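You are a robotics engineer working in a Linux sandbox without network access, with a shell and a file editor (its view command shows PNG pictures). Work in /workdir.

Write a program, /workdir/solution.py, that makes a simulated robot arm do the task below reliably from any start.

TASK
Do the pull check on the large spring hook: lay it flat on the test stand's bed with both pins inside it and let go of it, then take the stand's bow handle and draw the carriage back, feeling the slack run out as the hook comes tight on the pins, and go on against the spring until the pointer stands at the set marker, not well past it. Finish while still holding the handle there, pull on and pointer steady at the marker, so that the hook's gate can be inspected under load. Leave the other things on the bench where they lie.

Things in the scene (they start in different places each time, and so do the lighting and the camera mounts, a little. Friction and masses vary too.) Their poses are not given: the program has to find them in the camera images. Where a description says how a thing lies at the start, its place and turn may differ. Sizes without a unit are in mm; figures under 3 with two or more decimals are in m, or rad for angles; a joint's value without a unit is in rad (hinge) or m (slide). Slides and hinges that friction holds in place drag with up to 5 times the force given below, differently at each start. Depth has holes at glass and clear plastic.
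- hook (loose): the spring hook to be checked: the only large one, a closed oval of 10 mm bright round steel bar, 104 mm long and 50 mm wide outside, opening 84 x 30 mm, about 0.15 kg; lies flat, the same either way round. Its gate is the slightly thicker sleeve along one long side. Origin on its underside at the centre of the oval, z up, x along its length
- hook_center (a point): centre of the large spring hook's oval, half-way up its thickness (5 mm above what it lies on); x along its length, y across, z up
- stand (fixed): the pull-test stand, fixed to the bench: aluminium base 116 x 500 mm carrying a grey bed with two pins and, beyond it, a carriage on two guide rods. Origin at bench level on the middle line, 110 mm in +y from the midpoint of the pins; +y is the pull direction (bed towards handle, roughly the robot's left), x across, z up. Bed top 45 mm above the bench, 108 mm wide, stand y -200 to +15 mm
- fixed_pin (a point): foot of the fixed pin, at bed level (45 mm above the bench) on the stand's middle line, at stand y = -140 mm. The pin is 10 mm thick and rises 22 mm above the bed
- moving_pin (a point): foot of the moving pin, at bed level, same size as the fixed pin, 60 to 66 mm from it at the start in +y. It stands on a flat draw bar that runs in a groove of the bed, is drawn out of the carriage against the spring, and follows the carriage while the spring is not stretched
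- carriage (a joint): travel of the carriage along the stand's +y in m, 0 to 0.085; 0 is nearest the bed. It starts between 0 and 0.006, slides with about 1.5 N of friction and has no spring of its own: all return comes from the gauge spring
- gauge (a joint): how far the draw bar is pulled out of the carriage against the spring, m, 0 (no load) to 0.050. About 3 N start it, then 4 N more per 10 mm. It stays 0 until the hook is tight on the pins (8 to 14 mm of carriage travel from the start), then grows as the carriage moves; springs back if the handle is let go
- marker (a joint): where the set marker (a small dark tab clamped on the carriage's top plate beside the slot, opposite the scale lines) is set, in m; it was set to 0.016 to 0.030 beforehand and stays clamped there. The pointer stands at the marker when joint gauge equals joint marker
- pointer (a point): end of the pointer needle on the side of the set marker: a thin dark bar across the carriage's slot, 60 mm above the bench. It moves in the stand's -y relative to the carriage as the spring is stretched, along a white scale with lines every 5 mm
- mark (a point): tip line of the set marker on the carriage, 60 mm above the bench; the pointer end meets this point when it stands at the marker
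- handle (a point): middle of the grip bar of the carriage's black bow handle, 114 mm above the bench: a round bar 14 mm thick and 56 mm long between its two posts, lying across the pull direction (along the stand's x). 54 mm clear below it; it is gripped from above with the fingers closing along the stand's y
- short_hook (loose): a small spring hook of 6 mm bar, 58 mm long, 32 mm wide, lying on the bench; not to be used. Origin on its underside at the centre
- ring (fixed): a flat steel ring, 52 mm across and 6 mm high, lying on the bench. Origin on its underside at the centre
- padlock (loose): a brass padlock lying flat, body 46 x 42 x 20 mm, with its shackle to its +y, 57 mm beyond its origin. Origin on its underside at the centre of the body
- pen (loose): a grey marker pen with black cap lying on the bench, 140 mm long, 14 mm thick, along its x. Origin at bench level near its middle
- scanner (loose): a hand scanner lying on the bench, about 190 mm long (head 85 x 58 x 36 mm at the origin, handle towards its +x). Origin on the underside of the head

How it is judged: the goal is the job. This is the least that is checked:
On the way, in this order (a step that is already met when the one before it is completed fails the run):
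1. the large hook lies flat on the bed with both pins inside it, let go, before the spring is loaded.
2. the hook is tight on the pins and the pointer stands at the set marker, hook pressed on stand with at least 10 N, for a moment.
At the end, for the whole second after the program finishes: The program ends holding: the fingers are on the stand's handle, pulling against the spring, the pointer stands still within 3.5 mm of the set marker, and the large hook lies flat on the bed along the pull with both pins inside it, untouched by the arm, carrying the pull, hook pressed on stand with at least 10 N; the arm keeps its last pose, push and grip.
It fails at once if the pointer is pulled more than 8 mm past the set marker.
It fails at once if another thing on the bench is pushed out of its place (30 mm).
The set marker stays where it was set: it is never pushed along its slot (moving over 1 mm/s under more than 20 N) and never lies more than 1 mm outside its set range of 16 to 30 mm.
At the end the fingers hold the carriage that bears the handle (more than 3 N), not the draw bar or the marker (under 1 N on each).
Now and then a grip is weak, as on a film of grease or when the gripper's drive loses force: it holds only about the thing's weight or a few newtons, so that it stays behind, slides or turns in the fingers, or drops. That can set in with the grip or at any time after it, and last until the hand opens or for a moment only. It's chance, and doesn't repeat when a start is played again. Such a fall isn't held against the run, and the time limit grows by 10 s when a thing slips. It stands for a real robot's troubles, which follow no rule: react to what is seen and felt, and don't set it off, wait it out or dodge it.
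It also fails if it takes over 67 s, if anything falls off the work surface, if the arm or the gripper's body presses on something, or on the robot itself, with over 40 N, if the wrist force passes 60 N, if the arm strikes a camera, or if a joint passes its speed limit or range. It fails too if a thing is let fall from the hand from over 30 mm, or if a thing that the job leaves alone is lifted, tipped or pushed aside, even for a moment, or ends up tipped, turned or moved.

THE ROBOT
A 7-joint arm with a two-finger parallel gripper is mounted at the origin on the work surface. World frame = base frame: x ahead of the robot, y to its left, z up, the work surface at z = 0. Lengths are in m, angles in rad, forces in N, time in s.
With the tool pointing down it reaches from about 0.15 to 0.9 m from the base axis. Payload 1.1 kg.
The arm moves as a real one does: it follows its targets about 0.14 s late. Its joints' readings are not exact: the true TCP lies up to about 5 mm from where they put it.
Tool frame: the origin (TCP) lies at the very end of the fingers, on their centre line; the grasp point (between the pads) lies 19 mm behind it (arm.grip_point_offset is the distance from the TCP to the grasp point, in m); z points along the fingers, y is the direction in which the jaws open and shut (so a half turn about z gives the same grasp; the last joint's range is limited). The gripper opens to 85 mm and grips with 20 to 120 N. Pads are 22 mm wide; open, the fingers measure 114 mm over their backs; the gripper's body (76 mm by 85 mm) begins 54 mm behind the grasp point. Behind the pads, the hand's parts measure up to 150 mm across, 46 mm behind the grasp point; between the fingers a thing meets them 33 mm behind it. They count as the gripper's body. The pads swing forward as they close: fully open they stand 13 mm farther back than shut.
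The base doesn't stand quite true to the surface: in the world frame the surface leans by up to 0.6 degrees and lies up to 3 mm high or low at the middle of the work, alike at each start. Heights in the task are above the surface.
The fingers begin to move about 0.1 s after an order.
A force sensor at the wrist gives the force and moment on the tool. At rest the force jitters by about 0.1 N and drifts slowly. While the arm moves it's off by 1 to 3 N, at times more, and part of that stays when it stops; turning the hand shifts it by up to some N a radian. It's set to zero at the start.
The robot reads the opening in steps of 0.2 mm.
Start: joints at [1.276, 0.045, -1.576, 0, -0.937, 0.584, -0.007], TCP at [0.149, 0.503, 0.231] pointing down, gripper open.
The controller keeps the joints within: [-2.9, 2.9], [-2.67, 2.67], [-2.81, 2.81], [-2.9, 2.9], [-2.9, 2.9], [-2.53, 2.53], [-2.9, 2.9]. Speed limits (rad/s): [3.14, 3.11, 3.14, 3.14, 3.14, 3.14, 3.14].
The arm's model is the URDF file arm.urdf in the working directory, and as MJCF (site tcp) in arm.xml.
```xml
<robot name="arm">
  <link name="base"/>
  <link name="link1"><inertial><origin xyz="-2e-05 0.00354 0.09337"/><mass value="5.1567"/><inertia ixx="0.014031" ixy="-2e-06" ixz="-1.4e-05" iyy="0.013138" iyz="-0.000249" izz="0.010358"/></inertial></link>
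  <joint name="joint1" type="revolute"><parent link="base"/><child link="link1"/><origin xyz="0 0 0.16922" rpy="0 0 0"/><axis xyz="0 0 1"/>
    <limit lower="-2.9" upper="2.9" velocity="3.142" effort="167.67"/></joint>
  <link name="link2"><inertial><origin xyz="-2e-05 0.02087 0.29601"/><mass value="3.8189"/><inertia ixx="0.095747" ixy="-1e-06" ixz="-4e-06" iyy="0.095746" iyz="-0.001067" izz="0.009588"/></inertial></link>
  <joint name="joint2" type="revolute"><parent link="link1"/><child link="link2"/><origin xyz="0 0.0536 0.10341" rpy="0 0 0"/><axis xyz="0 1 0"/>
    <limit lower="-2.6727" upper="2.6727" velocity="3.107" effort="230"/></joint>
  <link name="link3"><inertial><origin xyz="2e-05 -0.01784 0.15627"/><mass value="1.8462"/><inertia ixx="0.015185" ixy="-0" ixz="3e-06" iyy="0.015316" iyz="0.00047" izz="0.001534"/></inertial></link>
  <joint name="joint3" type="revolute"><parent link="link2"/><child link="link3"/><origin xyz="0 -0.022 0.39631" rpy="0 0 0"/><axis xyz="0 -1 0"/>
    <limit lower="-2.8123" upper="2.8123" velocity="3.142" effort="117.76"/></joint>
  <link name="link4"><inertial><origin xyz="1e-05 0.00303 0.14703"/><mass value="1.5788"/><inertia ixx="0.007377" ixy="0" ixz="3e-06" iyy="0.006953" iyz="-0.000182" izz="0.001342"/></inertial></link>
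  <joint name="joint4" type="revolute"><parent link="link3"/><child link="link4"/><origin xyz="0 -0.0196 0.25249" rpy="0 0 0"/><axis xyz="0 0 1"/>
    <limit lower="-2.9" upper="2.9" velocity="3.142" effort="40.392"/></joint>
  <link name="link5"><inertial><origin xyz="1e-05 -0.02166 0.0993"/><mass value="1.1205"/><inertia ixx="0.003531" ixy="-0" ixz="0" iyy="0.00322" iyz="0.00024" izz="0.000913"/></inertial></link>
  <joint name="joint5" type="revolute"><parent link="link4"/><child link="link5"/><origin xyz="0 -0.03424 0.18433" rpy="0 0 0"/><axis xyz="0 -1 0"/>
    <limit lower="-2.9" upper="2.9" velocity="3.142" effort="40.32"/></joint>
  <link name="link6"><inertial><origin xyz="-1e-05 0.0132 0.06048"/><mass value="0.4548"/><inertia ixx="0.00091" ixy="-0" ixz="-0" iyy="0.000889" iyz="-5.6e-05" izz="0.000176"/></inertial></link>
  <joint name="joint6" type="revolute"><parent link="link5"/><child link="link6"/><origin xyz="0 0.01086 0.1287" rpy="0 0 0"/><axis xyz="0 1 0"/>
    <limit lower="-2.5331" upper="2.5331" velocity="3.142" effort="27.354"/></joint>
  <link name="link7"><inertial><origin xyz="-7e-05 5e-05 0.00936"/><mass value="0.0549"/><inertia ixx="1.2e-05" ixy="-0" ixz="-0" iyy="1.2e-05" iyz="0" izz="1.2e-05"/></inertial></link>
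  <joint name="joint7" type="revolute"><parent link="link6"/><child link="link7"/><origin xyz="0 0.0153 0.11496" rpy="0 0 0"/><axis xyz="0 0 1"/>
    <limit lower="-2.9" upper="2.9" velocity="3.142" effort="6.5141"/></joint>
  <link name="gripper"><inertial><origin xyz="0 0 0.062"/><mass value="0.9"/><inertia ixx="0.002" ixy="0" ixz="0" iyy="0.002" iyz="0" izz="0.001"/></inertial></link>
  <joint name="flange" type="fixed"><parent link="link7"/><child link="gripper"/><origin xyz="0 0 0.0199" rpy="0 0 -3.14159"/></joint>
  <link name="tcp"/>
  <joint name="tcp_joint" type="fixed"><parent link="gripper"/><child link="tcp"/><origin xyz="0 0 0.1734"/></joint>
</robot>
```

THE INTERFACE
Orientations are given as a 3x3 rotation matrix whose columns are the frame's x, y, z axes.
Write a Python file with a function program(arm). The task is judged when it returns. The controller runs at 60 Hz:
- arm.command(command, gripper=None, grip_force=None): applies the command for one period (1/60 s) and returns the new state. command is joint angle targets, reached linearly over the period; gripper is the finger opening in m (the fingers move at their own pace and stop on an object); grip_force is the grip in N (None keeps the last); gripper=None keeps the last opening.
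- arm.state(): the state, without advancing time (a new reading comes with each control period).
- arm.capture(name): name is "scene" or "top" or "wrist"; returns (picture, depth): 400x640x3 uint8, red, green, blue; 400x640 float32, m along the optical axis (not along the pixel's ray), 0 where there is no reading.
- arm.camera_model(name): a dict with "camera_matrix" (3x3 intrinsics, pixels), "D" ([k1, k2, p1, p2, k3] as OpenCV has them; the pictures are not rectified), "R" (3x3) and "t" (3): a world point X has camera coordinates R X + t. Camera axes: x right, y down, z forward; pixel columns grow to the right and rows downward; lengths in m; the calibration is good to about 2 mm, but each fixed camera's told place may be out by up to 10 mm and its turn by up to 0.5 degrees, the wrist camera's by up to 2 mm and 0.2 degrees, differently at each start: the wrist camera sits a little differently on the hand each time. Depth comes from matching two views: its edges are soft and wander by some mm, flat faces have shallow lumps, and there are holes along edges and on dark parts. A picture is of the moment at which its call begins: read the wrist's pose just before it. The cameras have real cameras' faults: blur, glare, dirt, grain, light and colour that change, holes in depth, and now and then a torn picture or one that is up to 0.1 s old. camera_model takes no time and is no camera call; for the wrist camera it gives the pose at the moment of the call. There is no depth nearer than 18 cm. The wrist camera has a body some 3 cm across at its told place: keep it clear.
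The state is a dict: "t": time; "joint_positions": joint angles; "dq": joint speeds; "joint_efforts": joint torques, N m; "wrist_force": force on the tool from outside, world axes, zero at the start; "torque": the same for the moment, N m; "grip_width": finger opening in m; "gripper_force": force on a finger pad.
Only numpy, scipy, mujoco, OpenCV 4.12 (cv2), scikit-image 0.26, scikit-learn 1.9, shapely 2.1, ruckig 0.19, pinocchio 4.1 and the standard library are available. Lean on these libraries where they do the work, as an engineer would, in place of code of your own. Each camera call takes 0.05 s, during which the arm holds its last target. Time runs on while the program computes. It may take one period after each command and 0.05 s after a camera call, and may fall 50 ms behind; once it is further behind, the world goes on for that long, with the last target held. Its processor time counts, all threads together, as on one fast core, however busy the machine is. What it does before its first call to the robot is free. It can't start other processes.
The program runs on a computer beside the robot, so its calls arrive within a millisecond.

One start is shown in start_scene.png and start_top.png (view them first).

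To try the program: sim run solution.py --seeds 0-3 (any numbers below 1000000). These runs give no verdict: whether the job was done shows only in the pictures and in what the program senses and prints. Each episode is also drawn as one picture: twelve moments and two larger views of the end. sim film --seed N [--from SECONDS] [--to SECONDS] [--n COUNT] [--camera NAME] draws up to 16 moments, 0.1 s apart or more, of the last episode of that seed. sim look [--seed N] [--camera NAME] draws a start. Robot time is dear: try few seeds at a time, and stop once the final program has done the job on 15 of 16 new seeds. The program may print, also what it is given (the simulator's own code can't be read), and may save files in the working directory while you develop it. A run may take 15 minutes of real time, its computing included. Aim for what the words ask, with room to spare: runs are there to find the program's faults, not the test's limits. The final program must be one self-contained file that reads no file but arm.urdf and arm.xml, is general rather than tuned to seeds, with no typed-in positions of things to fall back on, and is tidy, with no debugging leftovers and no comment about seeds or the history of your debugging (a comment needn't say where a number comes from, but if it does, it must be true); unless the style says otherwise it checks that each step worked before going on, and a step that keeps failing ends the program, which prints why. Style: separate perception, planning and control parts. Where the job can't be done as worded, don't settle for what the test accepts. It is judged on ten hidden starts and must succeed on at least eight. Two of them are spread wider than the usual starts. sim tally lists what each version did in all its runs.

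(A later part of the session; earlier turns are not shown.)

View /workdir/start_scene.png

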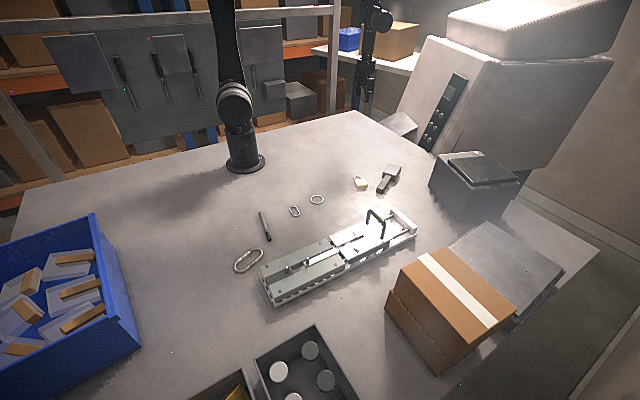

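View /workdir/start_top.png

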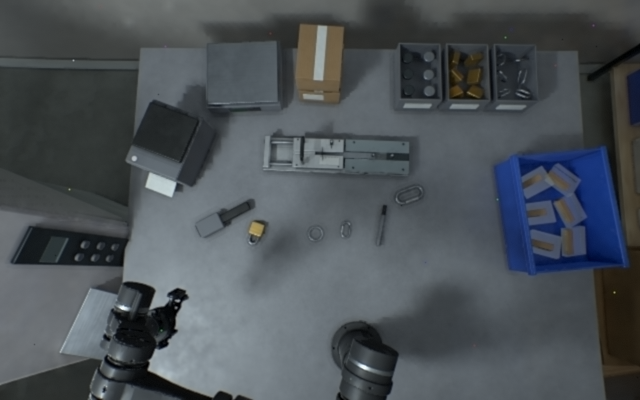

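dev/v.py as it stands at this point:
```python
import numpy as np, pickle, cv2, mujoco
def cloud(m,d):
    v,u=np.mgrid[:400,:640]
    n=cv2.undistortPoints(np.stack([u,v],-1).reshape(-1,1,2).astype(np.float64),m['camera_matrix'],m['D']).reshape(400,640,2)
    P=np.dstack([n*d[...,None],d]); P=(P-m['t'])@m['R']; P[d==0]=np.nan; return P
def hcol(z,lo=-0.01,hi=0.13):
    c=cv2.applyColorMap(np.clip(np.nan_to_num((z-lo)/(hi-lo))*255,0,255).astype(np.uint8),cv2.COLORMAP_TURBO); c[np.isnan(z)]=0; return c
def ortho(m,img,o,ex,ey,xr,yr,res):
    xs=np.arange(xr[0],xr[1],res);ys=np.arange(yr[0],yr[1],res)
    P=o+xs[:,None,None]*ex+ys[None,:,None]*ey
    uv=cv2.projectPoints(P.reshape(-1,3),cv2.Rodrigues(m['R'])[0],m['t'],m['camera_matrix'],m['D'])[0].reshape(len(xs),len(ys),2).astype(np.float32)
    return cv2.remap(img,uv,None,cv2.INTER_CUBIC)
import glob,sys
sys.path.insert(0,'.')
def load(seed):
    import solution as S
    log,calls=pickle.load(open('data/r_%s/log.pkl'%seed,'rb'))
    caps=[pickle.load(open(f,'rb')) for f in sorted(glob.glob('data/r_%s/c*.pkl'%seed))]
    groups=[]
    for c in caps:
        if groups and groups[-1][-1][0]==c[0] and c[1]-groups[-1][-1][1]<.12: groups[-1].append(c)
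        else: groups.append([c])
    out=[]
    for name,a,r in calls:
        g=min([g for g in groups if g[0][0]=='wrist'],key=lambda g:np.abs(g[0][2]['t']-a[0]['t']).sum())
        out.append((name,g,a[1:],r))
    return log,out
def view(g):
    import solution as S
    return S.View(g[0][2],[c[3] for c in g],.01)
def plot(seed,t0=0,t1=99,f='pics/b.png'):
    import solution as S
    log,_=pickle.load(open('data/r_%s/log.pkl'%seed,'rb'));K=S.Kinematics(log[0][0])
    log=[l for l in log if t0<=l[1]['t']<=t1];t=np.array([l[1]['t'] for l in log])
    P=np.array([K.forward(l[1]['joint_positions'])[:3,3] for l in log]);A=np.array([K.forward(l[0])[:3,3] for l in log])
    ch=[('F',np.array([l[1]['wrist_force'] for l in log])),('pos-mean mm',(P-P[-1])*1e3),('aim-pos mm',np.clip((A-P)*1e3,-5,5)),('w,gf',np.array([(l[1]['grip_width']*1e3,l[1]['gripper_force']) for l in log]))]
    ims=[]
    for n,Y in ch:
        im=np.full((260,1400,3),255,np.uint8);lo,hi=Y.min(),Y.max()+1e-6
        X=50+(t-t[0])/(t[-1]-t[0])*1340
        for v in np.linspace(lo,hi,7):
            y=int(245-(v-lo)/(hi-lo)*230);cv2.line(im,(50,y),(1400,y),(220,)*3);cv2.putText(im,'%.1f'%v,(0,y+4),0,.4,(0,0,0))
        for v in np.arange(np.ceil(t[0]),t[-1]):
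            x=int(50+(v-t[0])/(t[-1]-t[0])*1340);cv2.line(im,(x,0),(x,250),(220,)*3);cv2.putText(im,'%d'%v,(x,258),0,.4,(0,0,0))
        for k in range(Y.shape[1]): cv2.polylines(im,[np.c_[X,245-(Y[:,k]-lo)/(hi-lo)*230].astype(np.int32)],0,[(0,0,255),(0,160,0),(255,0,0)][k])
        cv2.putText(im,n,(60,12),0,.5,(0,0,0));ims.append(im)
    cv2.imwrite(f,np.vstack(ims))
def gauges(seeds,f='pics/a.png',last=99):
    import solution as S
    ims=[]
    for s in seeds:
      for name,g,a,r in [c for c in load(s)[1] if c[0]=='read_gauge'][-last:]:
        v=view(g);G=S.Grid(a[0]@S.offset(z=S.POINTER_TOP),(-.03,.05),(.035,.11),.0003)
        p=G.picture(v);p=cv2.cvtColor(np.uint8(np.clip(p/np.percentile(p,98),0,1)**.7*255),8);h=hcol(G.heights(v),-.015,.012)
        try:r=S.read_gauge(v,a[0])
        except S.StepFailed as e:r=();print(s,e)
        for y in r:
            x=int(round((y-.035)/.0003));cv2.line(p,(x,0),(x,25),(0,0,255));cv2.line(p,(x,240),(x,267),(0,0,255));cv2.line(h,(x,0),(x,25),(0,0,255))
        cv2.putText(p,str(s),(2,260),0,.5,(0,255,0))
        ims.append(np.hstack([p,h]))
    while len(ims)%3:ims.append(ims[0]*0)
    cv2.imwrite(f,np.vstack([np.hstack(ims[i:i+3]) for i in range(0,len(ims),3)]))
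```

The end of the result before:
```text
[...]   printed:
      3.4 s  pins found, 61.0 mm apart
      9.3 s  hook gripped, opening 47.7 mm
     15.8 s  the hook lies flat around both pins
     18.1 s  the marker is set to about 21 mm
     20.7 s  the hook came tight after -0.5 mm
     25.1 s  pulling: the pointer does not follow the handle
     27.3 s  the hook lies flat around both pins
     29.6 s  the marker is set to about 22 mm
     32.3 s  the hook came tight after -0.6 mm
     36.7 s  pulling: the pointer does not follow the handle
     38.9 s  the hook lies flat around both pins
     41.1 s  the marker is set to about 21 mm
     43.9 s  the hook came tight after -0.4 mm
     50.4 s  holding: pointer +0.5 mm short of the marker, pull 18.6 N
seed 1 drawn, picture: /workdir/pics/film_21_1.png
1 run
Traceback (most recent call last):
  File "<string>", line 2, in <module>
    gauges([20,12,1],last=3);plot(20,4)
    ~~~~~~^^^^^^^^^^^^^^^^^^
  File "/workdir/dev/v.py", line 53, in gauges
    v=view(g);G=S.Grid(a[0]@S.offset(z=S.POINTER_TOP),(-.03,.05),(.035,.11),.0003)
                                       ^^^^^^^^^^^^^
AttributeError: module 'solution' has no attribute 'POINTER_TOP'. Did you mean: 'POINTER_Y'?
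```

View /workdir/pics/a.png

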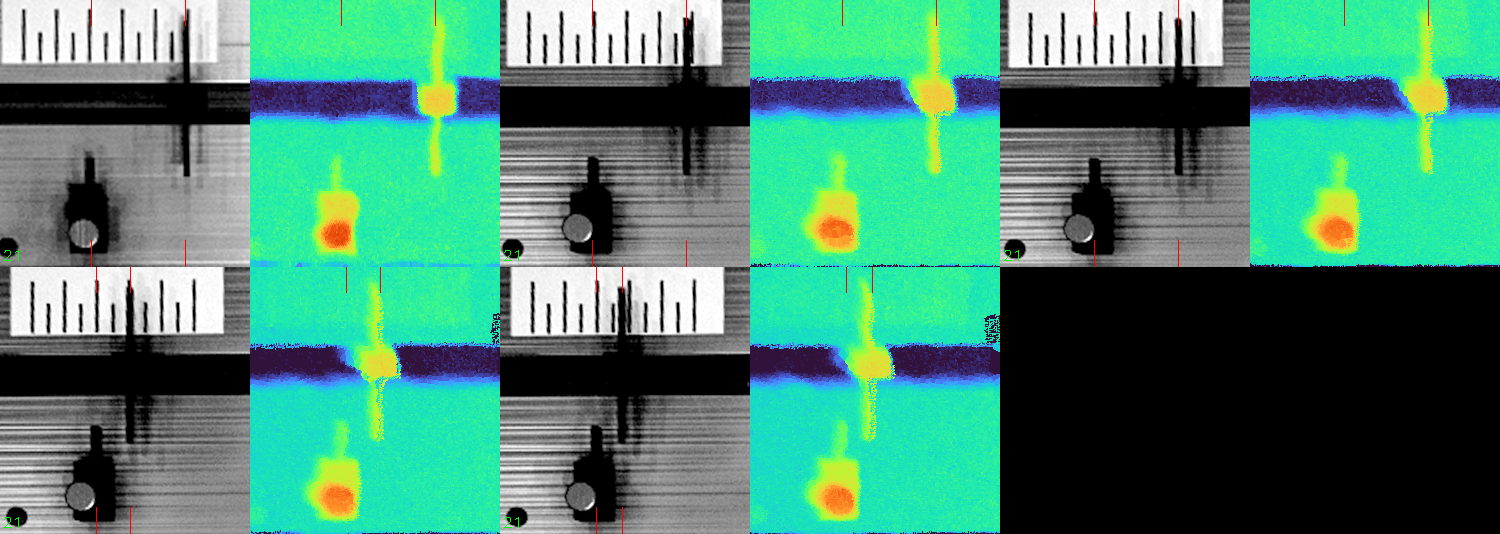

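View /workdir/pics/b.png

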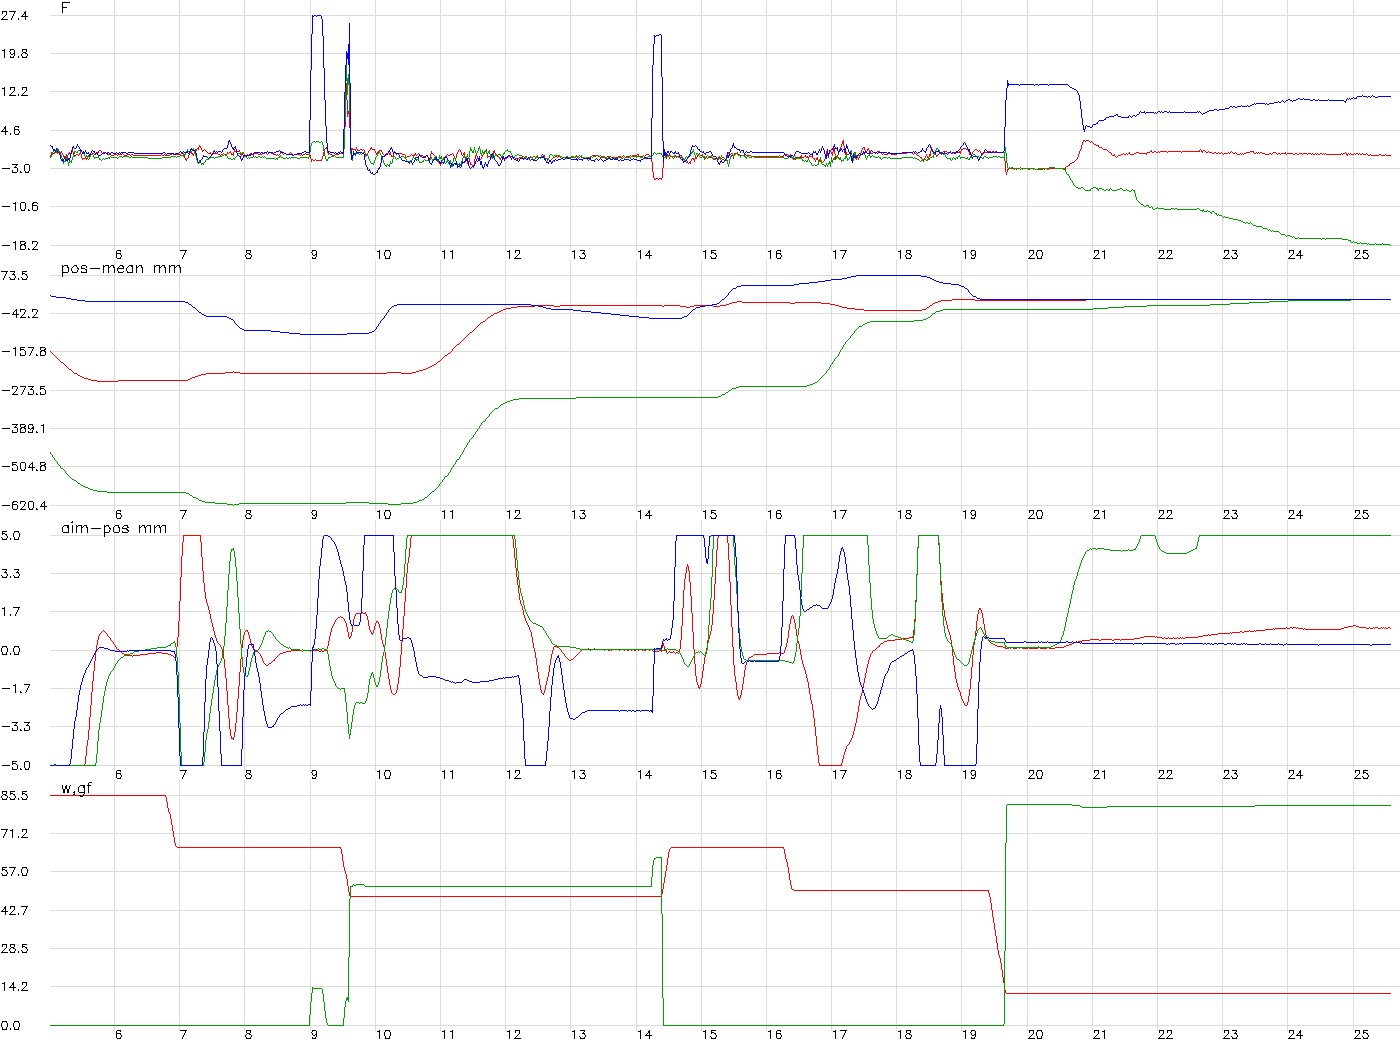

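```bash
cd /workdir; sed -i 's/S.POINTER_TOP/S.POINTER_HEIGHT/' dev/v.py; dev/py "gauges([20,12,1],last=3);plot(20,7,27);plot(1,19,51,'pics/c.png')"; sim film --seed 20 --from 9.5 --to 12.5 --n 12 --camera wrist
```

```text
picture: /workdir/pics/part_0_20.png
```

View /workdir/pics/a.png

View /workdir/pics/b.png

View /workdir/pics/c.png

View /workdir/pics/part_0_20.png

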